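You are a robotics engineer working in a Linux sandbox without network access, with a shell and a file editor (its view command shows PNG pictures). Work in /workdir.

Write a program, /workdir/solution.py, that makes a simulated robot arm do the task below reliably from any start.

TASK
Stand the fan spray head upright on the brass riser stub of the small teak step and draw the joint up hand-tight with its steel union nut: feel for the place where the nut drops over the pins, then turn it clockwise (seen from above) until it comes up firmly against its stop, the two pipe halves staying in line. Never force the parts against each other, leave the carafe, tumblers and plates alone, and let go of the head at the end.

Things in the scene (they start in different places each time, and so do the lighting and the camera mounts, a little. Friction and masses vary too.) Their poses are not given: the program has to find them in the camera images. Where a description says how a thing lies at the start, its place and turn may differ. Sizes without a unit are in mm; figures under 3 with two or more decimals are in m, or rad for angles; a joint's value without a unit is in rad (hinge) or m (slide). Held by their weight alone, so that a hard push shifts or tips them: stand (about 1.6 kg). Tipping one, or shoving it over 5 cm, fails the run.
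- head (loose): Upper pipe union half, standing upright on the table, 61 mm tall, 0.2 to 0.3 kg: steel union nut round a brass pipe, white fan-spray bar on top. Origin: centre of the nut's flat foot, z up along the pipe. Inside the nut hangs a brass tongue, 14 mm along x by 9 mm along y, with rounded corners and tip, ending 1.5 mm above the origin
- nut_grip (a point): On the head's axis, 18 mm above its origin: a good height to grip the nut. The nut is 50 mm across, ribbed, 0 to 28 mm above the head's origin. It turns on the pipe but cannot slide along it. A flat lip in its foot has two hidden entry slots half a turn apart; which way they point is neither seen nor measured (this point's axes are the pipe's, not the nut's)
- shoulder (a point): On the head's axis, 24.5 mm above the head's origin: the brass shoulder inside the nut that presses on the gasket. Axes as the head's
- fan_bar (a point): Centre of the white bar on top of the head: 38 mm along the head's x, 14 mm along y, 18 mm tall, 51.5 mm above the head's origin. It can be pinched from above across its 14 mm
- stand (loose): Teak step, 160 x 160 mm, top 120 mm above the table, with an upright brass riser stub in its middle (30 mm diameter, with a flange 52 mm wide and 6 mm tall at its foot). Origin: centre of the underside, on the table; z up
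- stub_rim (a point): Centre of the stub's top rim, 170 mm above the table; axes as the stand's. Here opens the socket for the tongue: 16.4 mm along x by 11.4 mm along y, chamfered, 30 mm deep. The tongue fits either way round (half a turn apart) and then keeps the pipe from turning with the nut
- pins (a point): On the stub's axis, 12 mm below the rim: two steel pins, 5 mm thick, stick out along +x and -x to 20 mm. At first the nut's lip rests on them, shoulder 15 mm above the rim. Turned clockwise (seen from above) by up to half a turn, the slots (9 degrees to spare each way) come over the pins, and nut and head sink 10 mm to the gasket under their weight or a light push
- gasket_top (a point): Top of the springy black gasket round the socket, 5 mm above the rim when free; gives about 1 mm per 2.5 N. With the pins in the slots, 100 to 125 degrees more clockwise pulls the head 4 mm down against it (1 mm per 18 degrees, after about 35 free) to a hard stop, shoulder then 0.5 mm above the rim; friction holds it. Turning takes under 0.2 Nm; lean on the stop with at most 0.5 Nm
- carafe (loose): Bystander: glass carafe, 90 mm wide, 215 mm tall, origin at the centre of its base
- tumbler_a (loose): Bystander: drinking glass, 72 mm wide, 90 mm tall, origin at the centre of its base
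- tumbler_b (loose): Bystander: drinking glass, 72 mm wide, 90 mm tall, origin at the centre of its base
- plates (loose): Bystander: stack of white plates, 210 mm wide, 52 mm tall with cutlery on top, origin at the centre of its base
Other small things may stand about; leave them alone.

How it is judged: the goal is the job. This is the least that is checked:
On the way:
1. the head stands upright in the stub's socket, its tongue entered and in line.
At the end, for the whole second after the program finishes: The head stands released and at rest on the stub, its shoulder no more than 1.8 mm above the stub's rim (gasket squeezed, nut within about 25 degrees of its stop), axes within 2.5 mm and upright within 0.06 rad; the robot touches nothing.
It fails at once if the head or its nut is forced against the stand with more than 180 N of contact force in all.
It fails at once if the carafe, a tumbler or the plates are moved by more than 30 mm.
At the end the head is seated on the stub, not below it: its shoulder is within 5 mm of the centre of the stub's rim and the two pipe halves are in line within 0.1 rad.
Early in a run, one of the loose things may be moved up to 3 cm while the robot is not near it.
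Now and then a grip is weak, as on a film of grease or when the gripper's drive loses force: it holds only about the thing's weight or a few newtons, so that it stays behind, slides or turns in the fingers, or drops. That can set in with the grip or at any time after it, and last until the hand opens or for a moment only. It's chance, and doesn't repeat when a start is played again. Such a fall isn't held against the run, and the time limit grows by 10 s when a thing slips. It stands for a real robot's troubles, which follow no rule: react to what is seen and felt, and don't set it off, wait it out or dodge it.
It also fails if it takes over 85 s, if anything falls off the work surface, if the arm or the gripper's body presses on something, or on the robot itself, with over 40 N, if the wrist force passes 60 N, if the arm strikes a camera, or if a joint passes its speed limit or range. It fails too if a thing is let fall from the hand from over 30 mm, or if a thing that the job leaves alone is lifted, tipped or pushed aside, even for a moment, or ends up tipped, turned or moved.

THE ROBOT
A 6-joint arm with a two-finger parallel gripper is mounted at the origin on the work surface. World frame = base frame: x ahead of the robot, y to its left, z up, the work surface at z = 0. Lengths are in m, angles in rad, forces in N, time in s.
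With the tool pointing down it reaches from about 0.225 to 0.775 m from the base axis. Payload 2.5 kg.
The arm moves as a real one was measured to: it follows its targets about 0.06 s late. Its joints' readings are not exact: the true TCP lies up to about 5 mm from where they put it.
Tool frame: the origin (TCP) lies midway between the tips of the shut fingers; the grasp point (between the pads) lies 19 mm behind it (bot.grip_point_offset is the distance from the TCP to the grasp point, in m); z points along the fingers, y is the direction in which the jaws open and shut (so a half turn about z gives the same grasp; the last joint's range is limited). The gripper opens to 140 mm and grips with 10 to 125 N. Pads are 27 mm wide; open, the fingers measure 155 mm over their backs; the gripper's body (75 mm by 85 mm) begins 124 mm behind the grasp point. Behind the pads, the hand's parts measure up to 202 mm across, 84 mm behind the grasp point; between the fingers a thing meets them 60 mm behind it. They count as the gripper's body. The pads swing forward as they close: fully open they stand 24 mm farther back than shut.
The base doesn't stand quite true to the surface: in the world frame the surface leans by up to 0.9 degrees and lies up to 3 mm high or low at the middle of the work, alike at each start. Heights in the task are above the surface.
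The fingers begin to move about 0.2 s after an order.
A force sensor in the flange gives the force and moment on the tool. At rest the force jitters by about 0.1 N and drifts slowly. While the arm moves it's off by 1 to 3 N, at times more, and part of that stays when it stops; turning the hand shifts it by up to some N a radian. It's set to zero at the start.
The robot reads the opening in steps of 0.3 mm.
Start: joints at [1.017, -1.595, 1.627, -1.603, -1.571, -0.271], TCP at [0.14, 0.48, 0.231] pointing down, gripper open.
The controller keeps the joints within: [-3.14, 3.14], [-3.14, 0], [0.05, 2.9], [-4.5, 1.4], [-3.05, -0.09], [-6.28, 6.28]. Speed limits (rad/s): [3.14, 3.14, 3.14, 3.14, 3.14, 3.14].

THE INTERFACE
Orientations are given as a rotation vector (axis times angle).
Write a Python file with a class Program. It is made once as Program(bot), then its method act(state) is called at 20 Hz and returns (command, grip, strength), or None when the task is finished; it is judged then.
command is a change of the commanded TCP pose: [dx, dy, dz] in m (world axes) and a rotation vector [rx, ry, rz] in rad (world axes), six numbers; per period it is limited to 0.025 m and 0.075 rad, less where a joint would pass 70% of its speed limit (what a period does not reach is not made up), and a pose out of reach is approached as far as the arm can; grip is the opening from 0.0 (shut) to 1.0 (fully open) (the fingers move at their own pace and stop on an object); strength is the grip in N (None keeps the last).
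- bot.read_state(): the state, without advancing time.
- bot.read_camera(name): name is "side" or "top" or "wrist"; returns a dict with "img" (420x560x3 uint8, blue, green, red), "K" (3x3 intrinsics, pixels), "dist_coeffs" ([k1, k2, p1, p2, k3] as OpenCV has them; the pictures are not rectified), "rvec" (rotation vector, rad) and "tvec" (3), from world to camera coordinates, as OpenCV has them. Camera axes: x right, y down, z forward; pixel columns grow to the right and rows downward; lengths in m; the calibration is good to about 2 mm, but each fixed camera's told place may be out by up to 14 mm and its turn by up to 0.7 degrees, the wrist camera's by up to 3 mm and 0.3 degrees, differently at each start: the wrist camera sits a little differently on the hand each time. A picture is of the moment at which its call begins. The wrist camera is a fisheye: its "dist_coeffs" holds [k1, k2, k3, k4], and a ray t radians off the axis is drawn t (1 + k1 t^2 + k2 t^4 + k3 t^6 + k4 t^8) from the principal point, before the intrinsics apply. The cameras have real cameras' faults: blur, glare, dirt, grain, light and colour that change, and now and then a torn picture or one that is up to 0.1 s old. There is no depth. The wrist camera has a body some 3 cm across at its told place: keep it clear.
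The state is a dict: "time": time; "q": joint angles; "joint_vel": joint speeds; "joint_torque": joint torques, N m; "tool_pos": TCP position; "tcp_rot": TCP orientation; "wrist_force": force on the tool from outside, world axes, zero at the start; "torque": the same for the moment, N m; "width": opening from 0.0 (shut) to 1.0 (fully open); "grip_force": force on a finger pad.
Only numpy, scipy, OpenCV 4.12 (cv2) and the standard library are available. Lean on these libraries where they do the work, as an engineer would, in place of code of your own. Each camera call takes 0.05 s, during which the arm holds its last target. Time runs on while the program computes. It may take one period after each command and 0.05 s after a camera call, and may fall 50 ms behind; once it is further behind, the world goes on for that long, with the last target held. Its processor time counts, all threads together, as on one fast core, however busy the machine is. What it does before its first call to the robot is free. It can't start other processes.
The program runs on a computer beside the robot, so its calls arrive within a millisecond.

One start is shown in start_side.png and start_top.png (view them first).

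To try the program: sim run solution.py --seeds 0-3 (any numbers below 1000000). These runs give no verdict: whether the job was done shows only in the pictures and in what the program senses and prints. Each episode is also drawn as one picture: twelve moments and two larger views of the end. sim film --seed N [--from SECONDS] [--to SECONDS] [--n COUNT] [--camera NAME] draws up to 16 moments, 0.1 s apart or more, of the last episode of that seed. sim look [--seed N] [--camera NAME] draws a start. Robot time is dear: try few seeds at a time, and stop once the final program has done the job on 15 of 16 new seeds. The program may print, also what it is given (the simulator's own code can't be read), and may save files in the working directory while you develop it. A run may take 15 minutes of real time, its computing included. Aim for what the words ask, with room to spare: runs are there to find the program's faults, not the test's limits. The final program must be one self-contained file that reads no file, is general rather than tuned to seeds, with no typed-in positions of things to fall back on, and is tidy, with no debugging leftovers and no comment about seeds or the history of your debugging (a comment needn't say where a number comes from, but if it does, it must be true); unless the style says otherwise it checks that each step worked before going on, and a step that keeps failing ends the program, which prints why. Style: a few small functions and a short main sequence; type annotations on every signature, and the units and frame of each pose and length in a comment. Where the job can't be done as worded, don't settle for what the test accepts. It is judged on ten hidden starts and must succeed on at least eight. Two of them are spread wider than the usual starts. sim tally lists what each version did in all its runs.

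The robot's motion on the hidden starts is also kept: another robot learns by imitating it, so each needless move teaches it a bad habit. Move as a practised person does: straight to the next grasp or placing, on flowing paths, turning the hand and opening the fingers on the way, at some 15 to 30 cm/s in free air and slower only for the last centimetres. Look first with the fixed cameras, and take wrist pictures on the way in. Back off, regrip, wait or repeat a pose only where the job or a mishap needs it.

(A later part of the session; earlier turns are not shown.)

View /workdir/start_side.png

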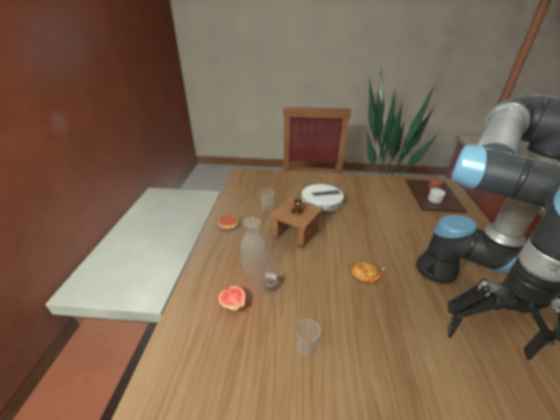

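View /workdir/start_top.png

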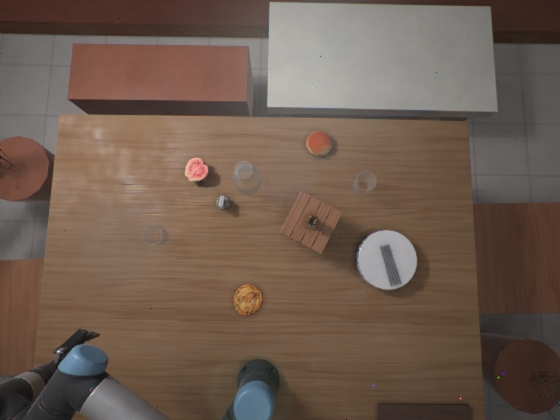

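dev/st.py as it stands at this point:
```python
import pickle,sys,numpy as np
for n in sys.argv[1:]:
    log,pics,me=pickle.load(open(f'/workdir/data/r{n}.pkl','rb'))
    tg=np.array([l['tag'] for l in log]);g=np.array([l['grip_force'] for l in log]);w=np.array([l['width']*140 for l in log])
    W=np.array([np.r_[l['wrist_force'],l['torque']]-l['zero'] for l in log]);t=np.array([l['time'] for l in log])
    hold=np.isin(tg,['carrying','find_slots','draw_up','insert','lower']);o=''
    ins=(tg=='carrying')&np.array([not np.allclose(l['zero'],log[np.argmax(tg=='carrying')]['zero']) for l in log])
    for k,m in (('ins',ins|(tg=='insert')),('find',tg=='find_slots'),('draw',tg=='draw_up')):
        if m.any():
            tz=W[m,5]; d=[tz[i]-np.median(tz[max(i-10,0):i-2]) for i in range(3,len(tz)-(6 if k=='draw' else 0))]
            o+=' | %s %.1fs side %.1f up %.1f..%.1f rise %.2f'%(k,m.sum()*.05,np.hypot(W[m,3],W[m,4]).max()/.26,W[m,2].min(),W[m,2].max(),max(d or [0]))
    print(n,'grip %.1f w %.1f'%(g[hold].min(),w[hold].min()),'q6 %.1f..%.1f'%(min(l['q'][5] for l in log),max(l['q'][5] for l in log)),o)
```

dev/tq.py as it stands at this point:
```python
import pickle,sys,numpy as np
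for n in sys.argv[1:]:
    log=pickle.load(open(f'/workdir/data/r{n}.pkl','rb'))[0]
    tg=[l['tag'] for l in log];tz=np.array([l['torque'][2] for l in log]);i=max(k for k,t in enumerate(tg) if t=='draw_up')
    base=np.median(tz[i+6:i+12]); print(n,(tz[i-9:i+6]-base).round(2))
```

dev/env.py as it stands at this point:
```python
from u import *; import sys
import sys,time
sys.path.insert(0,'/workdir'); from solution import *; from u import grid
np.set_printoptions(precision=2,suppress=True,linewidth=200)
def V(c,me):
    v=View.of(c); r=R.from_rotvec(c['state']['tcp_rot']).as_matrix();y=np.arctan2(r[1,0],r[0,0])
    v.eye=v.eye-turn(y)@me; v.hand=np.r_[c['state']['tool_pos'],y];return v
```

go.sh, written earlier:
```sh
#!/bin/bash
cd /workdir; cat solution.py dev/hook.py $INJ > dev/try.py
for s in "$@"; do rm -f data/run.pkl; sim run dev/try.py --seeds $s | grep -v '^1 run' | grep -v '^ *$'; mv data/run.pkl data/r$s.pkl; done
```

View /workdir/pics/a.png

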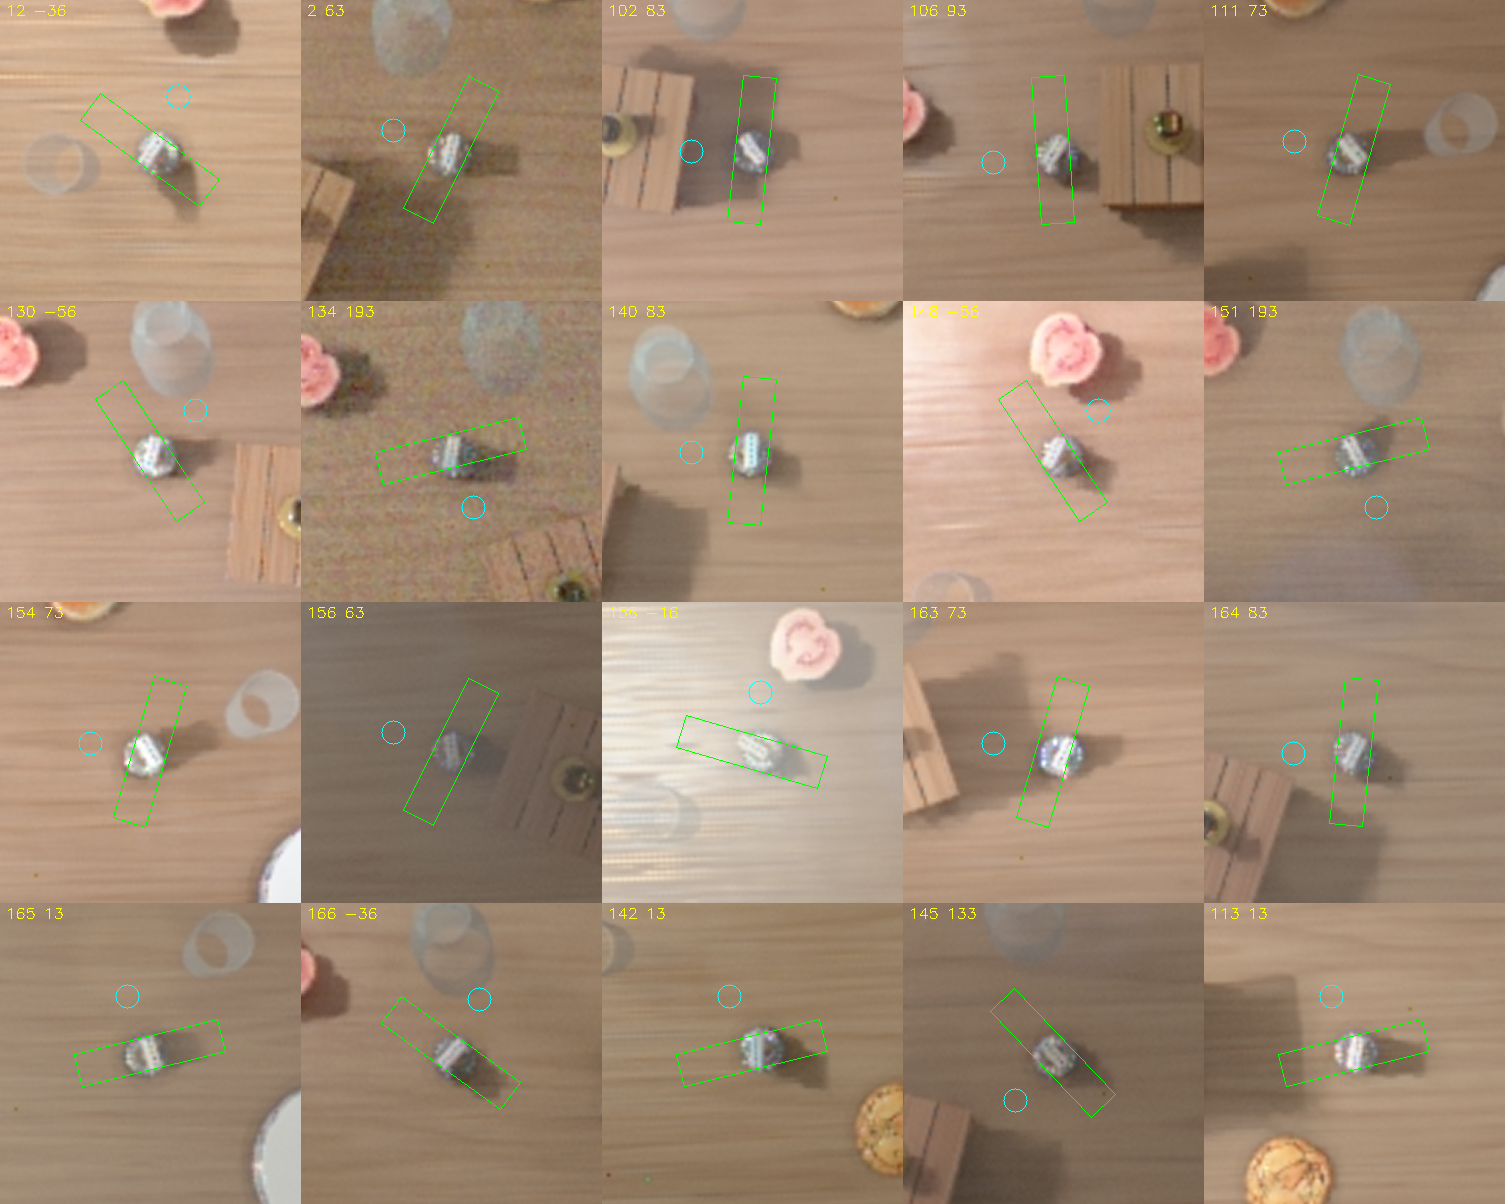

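```bash
cd /workdir; dev/go.sh 106 130 151 156 158 160; python3 dev/st.py 106 130 151 156 158 160
```

```text
seed 106: ran (15.92 s, 0.17 s of it while the program computed)
  peaks (forces smoothed over 0.04 s; joint_speed as a share of its limit): {'wrist_N': 5.14, 'joint_speed': 0.49}
  printed:
       S 0.00 0.00 [ 683. -105.    0.    0.]   H 0.37 0.30 None
       S 0.00 0.00 [ 683. -105.    0.    0.]   H 0.56 0.94 [   0.4   -0.3 -109.9]   H 0.46 0.83 [ 1.  -0.1 -7.9]
       S 0.00 0.00 [ 683. -105.    0.    0.]   H 0.51 0.80 [ 1.  -0.1 -7.9]
       S 0.14 0.25 [ 683. -105.    0.    0.]   H 0.41 0.81 [ 1.4 -0.3 -6.8]
       S 0.26 0.88 [ 690.9 -125.7    2.8  -39.7]   H 0.42 0.80 [ 1.1 -0.2 -7.3]   H 0.40 0.81 [ 1.3 -0.2 -7. ]   H 0.50 0.80 [ 1.2 -0.2 -7.4]
       stop after 127 deg, sank 3.2, twist 0.43
       H 0.41 0.86 [ 1.5 -0.4 -7.1]
       level 160.5 -> 146.8, turned 156
       H 0.50 0.97 [  1.8  -0.9 -93.4]Done: the nut is drawn up to its stop and the head is released.
seed 106 drawn, picture: /workdir/pics/film_43_106.png
seed 130: ran (14.97 s, 0.17 s of it while the program computed)
  peaks (forces smoothed over 0.04 s; joint_speed as a share of its limit): {'wrist_N': 5.88, 'joint_speed': 0.29}
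  printed:
       S 0.48 0.80 [ 540.9 -126.8    5.2 -102.3]   H 0.60 0.94 [ 117.5  -23.  -222.7]
       S 0.47 0.73 [ 540.1 -126.2    3.3  -93.4]   H 0.56 0.95 [   2.5   -1.6 -112.3]   H 0.43 0.89 [-1.  -0.3 -9.2]
       S 0.32 0.75 [ 540.2 -126.1    7.3 -104.3]   H 0.47 0.91 [-0.9 -0.2 -8.8]
       S 0.25 0.69 [ 538.5 -126.1    1.6  -90.8]   H 0.45 0.89 [-0.8 -0.2 -8.8]   H 0.43 0.89 [-0.8 -0.2 -8.7]   H 0.44 0.83 [-0.8 -0.1 -8.7]
       stop after 126 deg, sank 3.1, twist 0.13
       H 0.41 0.83 [-0.8 -0.1 -8.2]
       level 160.5 -> 146.8, turned 154
       H 0.55 0.92 [ -0.8   0.5 -95. ]Done: the nut is drawn up to its stop and the head is released.
seed 130 drawn, picture: /workdir/pics/film_44_130.png
seed 151: ran (16.47 s, 0.07 s of it while the program computed)
  peaks (forces smoothed over 0.04 s; joint_speed as a share of its limit): {'wrist_N': 5.84, 'joint_speed': 0.5}
  printed:
       S 0.05 0.00 [ 599.  -207.     0.   209.4]   H 0.46 0.53 None
       S 0.28 0.67 [ 607.8 -217.3    1.6  172.9]   H 0.58 0.95 [ -20.1    5.2 -108. ]
       S 0.37 0.63 [ 607.4 -214.     4.5  183. ]   H 0.62 0.97 [ -0.1  -0.2 -95.6]   H 0.52 0.89 [ 0.2  0.1 -8.2]
       S 0.38 0.52 [ 606.9 -216.3    3.3  189.6]   H 0.52 0.89 [ 0.2  0.1 -7.9]
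       S 0.35 0.86 [ 606.1 -216.5    2.9  180.3]   H 0.55 0.89 [-0.2  0.1 -8.8]   H 0.54 0.91 [-0.2  0.1 -8.6]   H 0.57 0.86 [-0.4  0.  -9.2]
       stop after 125 deg, sank 3.4, twist 0.27
       H 0.51 0.88 [-0.6 -0.1 -9.7]
       level 160.5 -> 146.7, turned 178
       H 0.56 0.95 [ -0.6  -0.6 -95.8]Done: the nut is drawn up to its stop and the head is released.
seed 151 drawn, picture: /workdir/pics/film_45_151.png
seed 156: ran (15.55 s, 0.05 s of it while the program computed)
  peaks (forces smoothed over 0.04 s; joint_speed as a share of its limit): {'wrist_N': 6.83, 'joint_speed': 0.29}
  printed:
       S 0.00 0.00 [ 437.  -126.     0.  -418.9]   H 0.58 0.92 [ -20.9  -66.6 -225.7]
       S 0.00 0.00 [ 437.  -126.     0.  -418.9]   H 0.56 0.92 [   7.9    5.9 -111.4]   H 0.45 0.88 [ 0.5 -0.  -8.1]
       S 0.00 0.00 [ 437.  -126.     0.  -418.9]   H 0.48 0.89 [ 0.6 -0.  -8. ]
       S 0.44 0.87 [ 429.9 -112.1    4.  -430.8]   H 0.41 0.86 [ 0.8 -0.1 -7.5]
       S 0.42 0.89 [ 430.2 -112.1    4.6 -429.1]   H 0.40 0.88 [ 0.8 -0.1 -7.5]   H 0.40 0.91 [ 0.8 -0.  -7.9]   H 0.40 0.84 [ 0.6 -0.1 -8.1]
       stop after 127 deg, sank 3.2, twist 0.37
       H 0.50 0.84 [ 0.6  0.  -8.6]
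       level 160.5 -> 146.8, turned 158
       H 0.52 1.00 [  1.9  -0.  -95. ]Done: the nut is drawn up to its stop and the head is released.
seed 156 drawn, picture: /workdir/pics/film_46_156.png
seed 158: ran (15.95 s, 0.1 s of it while the program computed)
  peaks (forces smoothed over 0.04 s; joint_speed as a share of its limit): {'wrist_N': 5.87, 'joint_speed': 0.29}
  printed:
       S 0.00 0.00 [575.  -81.    0.  104.7]   H 0.64 0.95 [  60.9  -88.  -223. ]
       S 0.00 0.00 [575.  -81.    0.  104.7]   H 0.61 0.92 [  -0.7    3.8 -109.4]   H 0.44 0.86 [ 0.1  0.1 -8.6]
       S 0.34 0.68 [565.2 -94.9   4.5  86. ]   H 0.40 0.83 [ 0.2  0.1 -8.4]
       S 0.29 0.93 [564.3 -95.    2.2  98.1]   H 0.42 0.86 [ 0.1  0.1 -8.7]   H 0.41 0.86 [ 0.1  0.1 -9. ]   H 0.50 0.88 [ 0.2  0.2 -8.9]
       stop after 127 deg, sank 3.3, twist 0.28
       H 0.46 0.83 [ 0.5  0.2 -8. ]
       level 160.5 -> 146.8, turned 199
       H 0.55 0.95 [  0.    0.5 -95.2]Done: the nut is drawn up to its stop and the head is released.
seed 158 drawn, picture: /workdir/pics/film_47_158.png
seed 160: ran (43.7 s, 0.1 s of it while the program computed)
  peaks (forces smoothed over 0.04 s; joint_speed as a share of its limit): {'wrist_N': 25.8, 'joint_speed': 0.5}
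  printed:
       S 0.00 0.00 [ 626.   -87.     0.  1047.2]   H 0.52 0.81 [  30.4 -122.5 -223. ]
       S 0.00 0.00 [ 626.   -87.     0.  1047.2]   H 0.55 0.97 [   3.2   -1.3 -110.6]   H 0.32 0.81 [ 0.1  0.3 -8.9]
       S 0.00 0.00 [ 626.   -87.     0.  1047.2]   H 0.43 0.70 [ 0.1  0.3 -9. ]
       S 0.24 0.07 [ 626.   -87.     0.  1047.2]   H 0.46 0.77 [ 0.   0.4 -9. ]
       S 0.23 0.10 [ 626.   -87.     0.  1047.2]   H 0.48 0.77 [ 0.   0.4 -9. ]
       S 0.23 0.08 [ 626.   -87.     0.  1047.2]   H 0.47 0.80 [ 0.   0.4 -9.1]
       S 0.24 0.03 [ 626.   -87.     0.  1047.2]   H 0.47 0.80 [ 0.   0.4 -9. ]
       S 0.24 0.08 [ 626.   -87.     0.  1047.2]   H 0.47 0.80 [ 0.1  0.4 -8.9]Mishap: the head and the stub are not seen in line.
       H 0.18 0.47 None   H 0.17 0.39 None   H 0.18 0.38 None   H 0.55 0.97 [ -0.9   0.1 -95.4]
       S 0.00 0.00 [ 626.   -87.     0.  1047.2]   H 0.60 0.91 [ -0.7   0.2 -94.7]
       S 0.26 0.04 [ 626.   -87.     0.  1047.2]   H 0.58 0.91 [ -0.3   0.  -95.1]   H 0.44 0.81 [ 0.5  0.5 -7.9]
       S 0.28 0.05 [ 601.   -84.5    0.  1256.6]   H 0.39 0.78 [ 0.6  0.5 -7.6]
       S 0.21 0.05 [ 601.   -84.5    0.  1256.6]   H 0.37 0.80 [ 0.5  0.5 -7.9]
       S 0.23 0.10 [ 601.   -84.5    0.  1256.6]   H 0.35 0.81 [ 0.6  0.5 -7.6]
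       S 0.24 0.05 [ 601.   -84.5    0.  1256.6]   H 0.35 0.80 [ 0.6  0.5 -7.6]
       S 0.25 0.11 [ 601.   -84.5    0.  1256.6]   H 0.35 0.80 [ 0.5  0.5 -7.8]
       S 0.25 0.08 [ 601.   -84.5    0.  1256.6]   H 0.35 0.80 [ 0.5  0.5 -7.8]Mishap: the head and the stub are not seen in line.
       H 0.15 0.36 None   H 0.15 0.47 None   H 0.15 0.47 None   H 0.54 0.92 [ -0.8   1.4 -95.3]
       S 0.26 0.14 [ 601.   -84.5    0.  1256.6]   H 0.57 0.95 [ -0.7   1.3 -95. ]
       S 0.26 0.09 [ 601.   -84.5    0.  1256.6]   H 0.56 0.95 [ -0.7   1.4 -94.5]   H 0.42 0.81 [ 0.2  0.5 -8.7]
       S 0.28 0.09 [ 601.   -84.5    0.  1256.6]   H 0.40 0.81 [ 0.2  0.5 -8.6]
       S 0.21 0.05 [ 601.   -84.5    0.  1256.6]   H 0.37 0.80 [ 0.1  0.5 -8.8]
       S 0.24 0.03 [ 601.   -84.5    0.  1256.6]   H 0.36 0.81 [ 0.   0.5 -8.9]
       S 0.24 0.05 [ 601.   -84.5    0.  1256.6]   H 0.35 0.81 [ 0.   0.5 -9. ]
       S 0.24 0.05 [ 601.   -84.5    0.  1256.6]   H 0.35 0.83 [ 0.   0.5 -9. ]
       S 0.24 0.03 [ 601.   -84.5    0.  1256.6]   H 0.35 0.81 [-0.   0.5 -9. ]Mishap: the head and the stub are not seen in line.
       H 0.16 0.48 None   H 0.15 0.45 None   H 0.15 0.50 None   H 0.55 0.95 [ -0.9   1.3 -95.7]
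       S 0.27 0.09 [ 601.   -84.5    0.  1256.6]   H 0.57 0.92 [ -0.9   1.3 -95.5]
       S 0.27 0.10 [ 601.   -84.5    0.  1256.6]   H 0.56 0.95 [ -0.9   1.3 -95.1]   H 0.41 0.81 [ 0.3  0.5 -8.2]
       S 0.27 0.05 [ 601.   -84.5    0.  1256.6]   H 0.40 0.80 [ 0.3  0.5 -8.3]
       S 0.20 0.07 [ 601.   -84.5    0.  1256.6]   H 0.37 0.81 [-0.   0.5 -8.9]
       S 0.24 0.05 [ 601.   -84.5    0.  1256.6]   H 0.35 0.81 [-0.   0.5 -8.9]
       S 0.24 0.05 [ 601.   -84.5    0.  1256.6]   H 0.35 0.80 [ 0.   0.5 -8.8]
       S 0.24 0.05 [ 601.   -84.5    0.  1256.6]   H 0.35 0.81 [-0.   0.5 -9. ]
       S 0.25 0.08 [ 601.   -84.5    0.  1256.6]   H 0.35 0.80 [-0.   0.5 -9. ]Mishap: the head and the stub are not seen in line.
       H 0.15 0.41 None   H 0.15 0.39 None   H 0.15 0.42 None   H 0.55 0.97 [ -0.5   1.3 -96.4]Stopped: the head could not be stood in the socket.
seed 160 drawn, picture: /workdir/pics/film_48_160.png
106 grip 30.5 w 48.5 q6 -2.6..0.1  | ins 1.3s side 1.6 up -2.6..4.5 rise 0.04 | find 0.9s side 2.6 up 0.8..6.4 rise 0.02 | draw 3.8s side 1.8 up -0.8..4.4 rise 0.05
130 grip 30.0 w 48.2 q6 -0.3..3.0  | ins 1.1s side 1.1 up -1.0..5.4 rise 0.03 | find 0.9s side 2.5 up 0.5..7.2 rise -0.00 | draw 3.7s side 1.9 up -2.1..4.6 rise 0.03
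151 grip 30.0 w 48.5 q6 -3.6..-0.3  | ins 1.5s side 1.0 up -2.3..3.7 rise 0.05 | find 1.4s side 1.0 up 1.4..7.6 rise 0.02 | draw 3.7s side 1.2 up -1.7..4.7 rise 0.05
156 grip 30.0 w 48.5 q6 -1.3..1.6  | ins 1.4s side 1.5 up -1.3..5.6 rise 0.05 | find 1.0s side 4.3 up 0.6..7.4 rise 0.04 | draw 3.8s side 1.6 up -1.6..4.5 rise 0.07
158 grip 30.1 w 48.5 q6 -0.3..3.5  | ins 1.2s side 1.7 up -1.6..5.5 rise 0.04 | find 1.7s side 3.5 up 0.3..7.5 rise 0.05 | draw 3.8s side 1.7 up -1.3..4.0 rise 0.08
Traceback (most recent call last):
  File "/workdir/dev/st.py", line 12, in <module>
    print(n,'grip %.1f w %.1f'%(g[hold].min(),w[hold].min()),'q6 %.1f..%.1f'%(min(l['q'][5] for l in log),max(l['q'][5] for l in log)),o)
                                ~~~~~~~~~~~^^
ValueError: zero-size array to reduction operation minimum which has no identity
```

```bash
cd /workdir; python3 dev/tq.py 130 106 18 19; cat > dev/t17.py <<'E'
from env import *
log,pics,me=pickle.load(open('/workdir/data/r160.pkl','rb'))
def mk(c):
    rot=R.from_rotvec(c['rvec']).as_matrix();v=View(np.float32(c['img']),c['K'],c['dist_coeffs'],rot,-rot.T@c['tvec'])
    if c['name']=='wrist':
        r=R.from_rotvec(c['state']['tcp_rot']).as_matrix();y=np.arctan2(r[1,0],r[0,0]);v.eye=v.eye-turn(y)@me; v.hand=np.r_[c['state']['tool_pos'],y]
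    return v
ims=[]
for c in pics[:10]:
    v=mk(c);t=time.process_time()
    if c['name']!='wrist': print(c['name'],search(v,STAND_FROM_TOP,WORKSPACE,.45,.003,half_turn(30)),search(v,STAND_FROM_TOP+STAND_FROM_WRIST[2:],WORKSPACE,.45,.003,half_turn(30)));ims.append(c['img'])
    else:
        p,s=search(v,STAND_FROM_WRIST,np.array([.626,-.087,0]),.08,.0025,half_turn(36));print(p*1000,s,fit(v,STAND_EDGES,p,reach=6),time.process_time()-t)
cv2.imwrite('/workdir/pics/a.png',grid(ims[:2]+[pics[8]['img']],3))
E
python3 dev/t17.py
```

View /workdir/pics/a.png

```text
130 [0.08 0.08 0.11 0.1  0.09 0.14 0.22 0.32 0.3  0.32 0.32 0.31 0.31 0.31
 0.  ]
106 [0.06 0.08 0.08 0.06 0.07 0.14 0.25 0.32 0.34 0.34 0.33 0.33 0.34 0.35
 0.  ]
18 [ 0.06  0.06  0.05  0.07  0.08  0.12  0.26  0.33  0.34  0.35  0.35  0.34
  0.35  0.35 -0.01]
19 [ 0.08  0.07  0.07  0.08  0.12  0.2   0.33  0.41  0.42  0.42  0.42  0.43
  0.42  0.43 -0.  ]
[  546.   -167.      0.  -1570.8] 0.0 (array([ 0.55, -0.17,  0.  , -1.57]), 0.0) 0.11069652699999999
top (array([ 0.91, -0.19,  0.  , -0.63]), np.float32(0.3235505)) (array([ 0.61, -0.09,  0.  ,  0.1 ]), np.float32(0.29920763))
side (array([ 0.63, -0.09,  0.  ,  1.05]), np.float32(0.5302538)) (array([ 0.63, -0.09,  0.  ,  0.1 ]), np.float32(0.42927048))
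[706.    -9.5    0.   610.87] 0.095837586 (array([ 0.71, -0.01,  0.  ,  0.61]), 0.0) 0.100090389
[706.    -7.     0.    87.27] 0.026602805 (array([ 0.71, -0.01,  0.  ,  0.09]), 0.0) 0.09299405900000002
[  703.5   -34.5     0.  -1047.2] 0.0012632452 (array([ 0.7 , -0.03,  0.  , -1.05]), 0.0) 0.09057225400000024
[  603.5    -7.      0.  -1570.8] 0.04785052 (array([ 0.6 , -0.01,  0.  , -1.57]), 0.0) 0.08095832599999975
[601.   -94.5    0.   174.53] 0.43810216 (array([ 0.6 , -0.09,  0.  ,  0.14]), np.float64(0.6666666666666666)) 0.087972787
[603.5  -94.5    0.   174.53] 0.41568244 (array([ 0.6 , -0.09,  0.  ,  0.14]), np.float64(0.5294117647058824)) 0.0844211210000001
[603.5  -94.5    0.   174.53] 0.41542056 (array([ 0.6 , -0.09,  0.  ,  0.14]), np.float64(0.49019607843137253)) 0.08584465399999974
```

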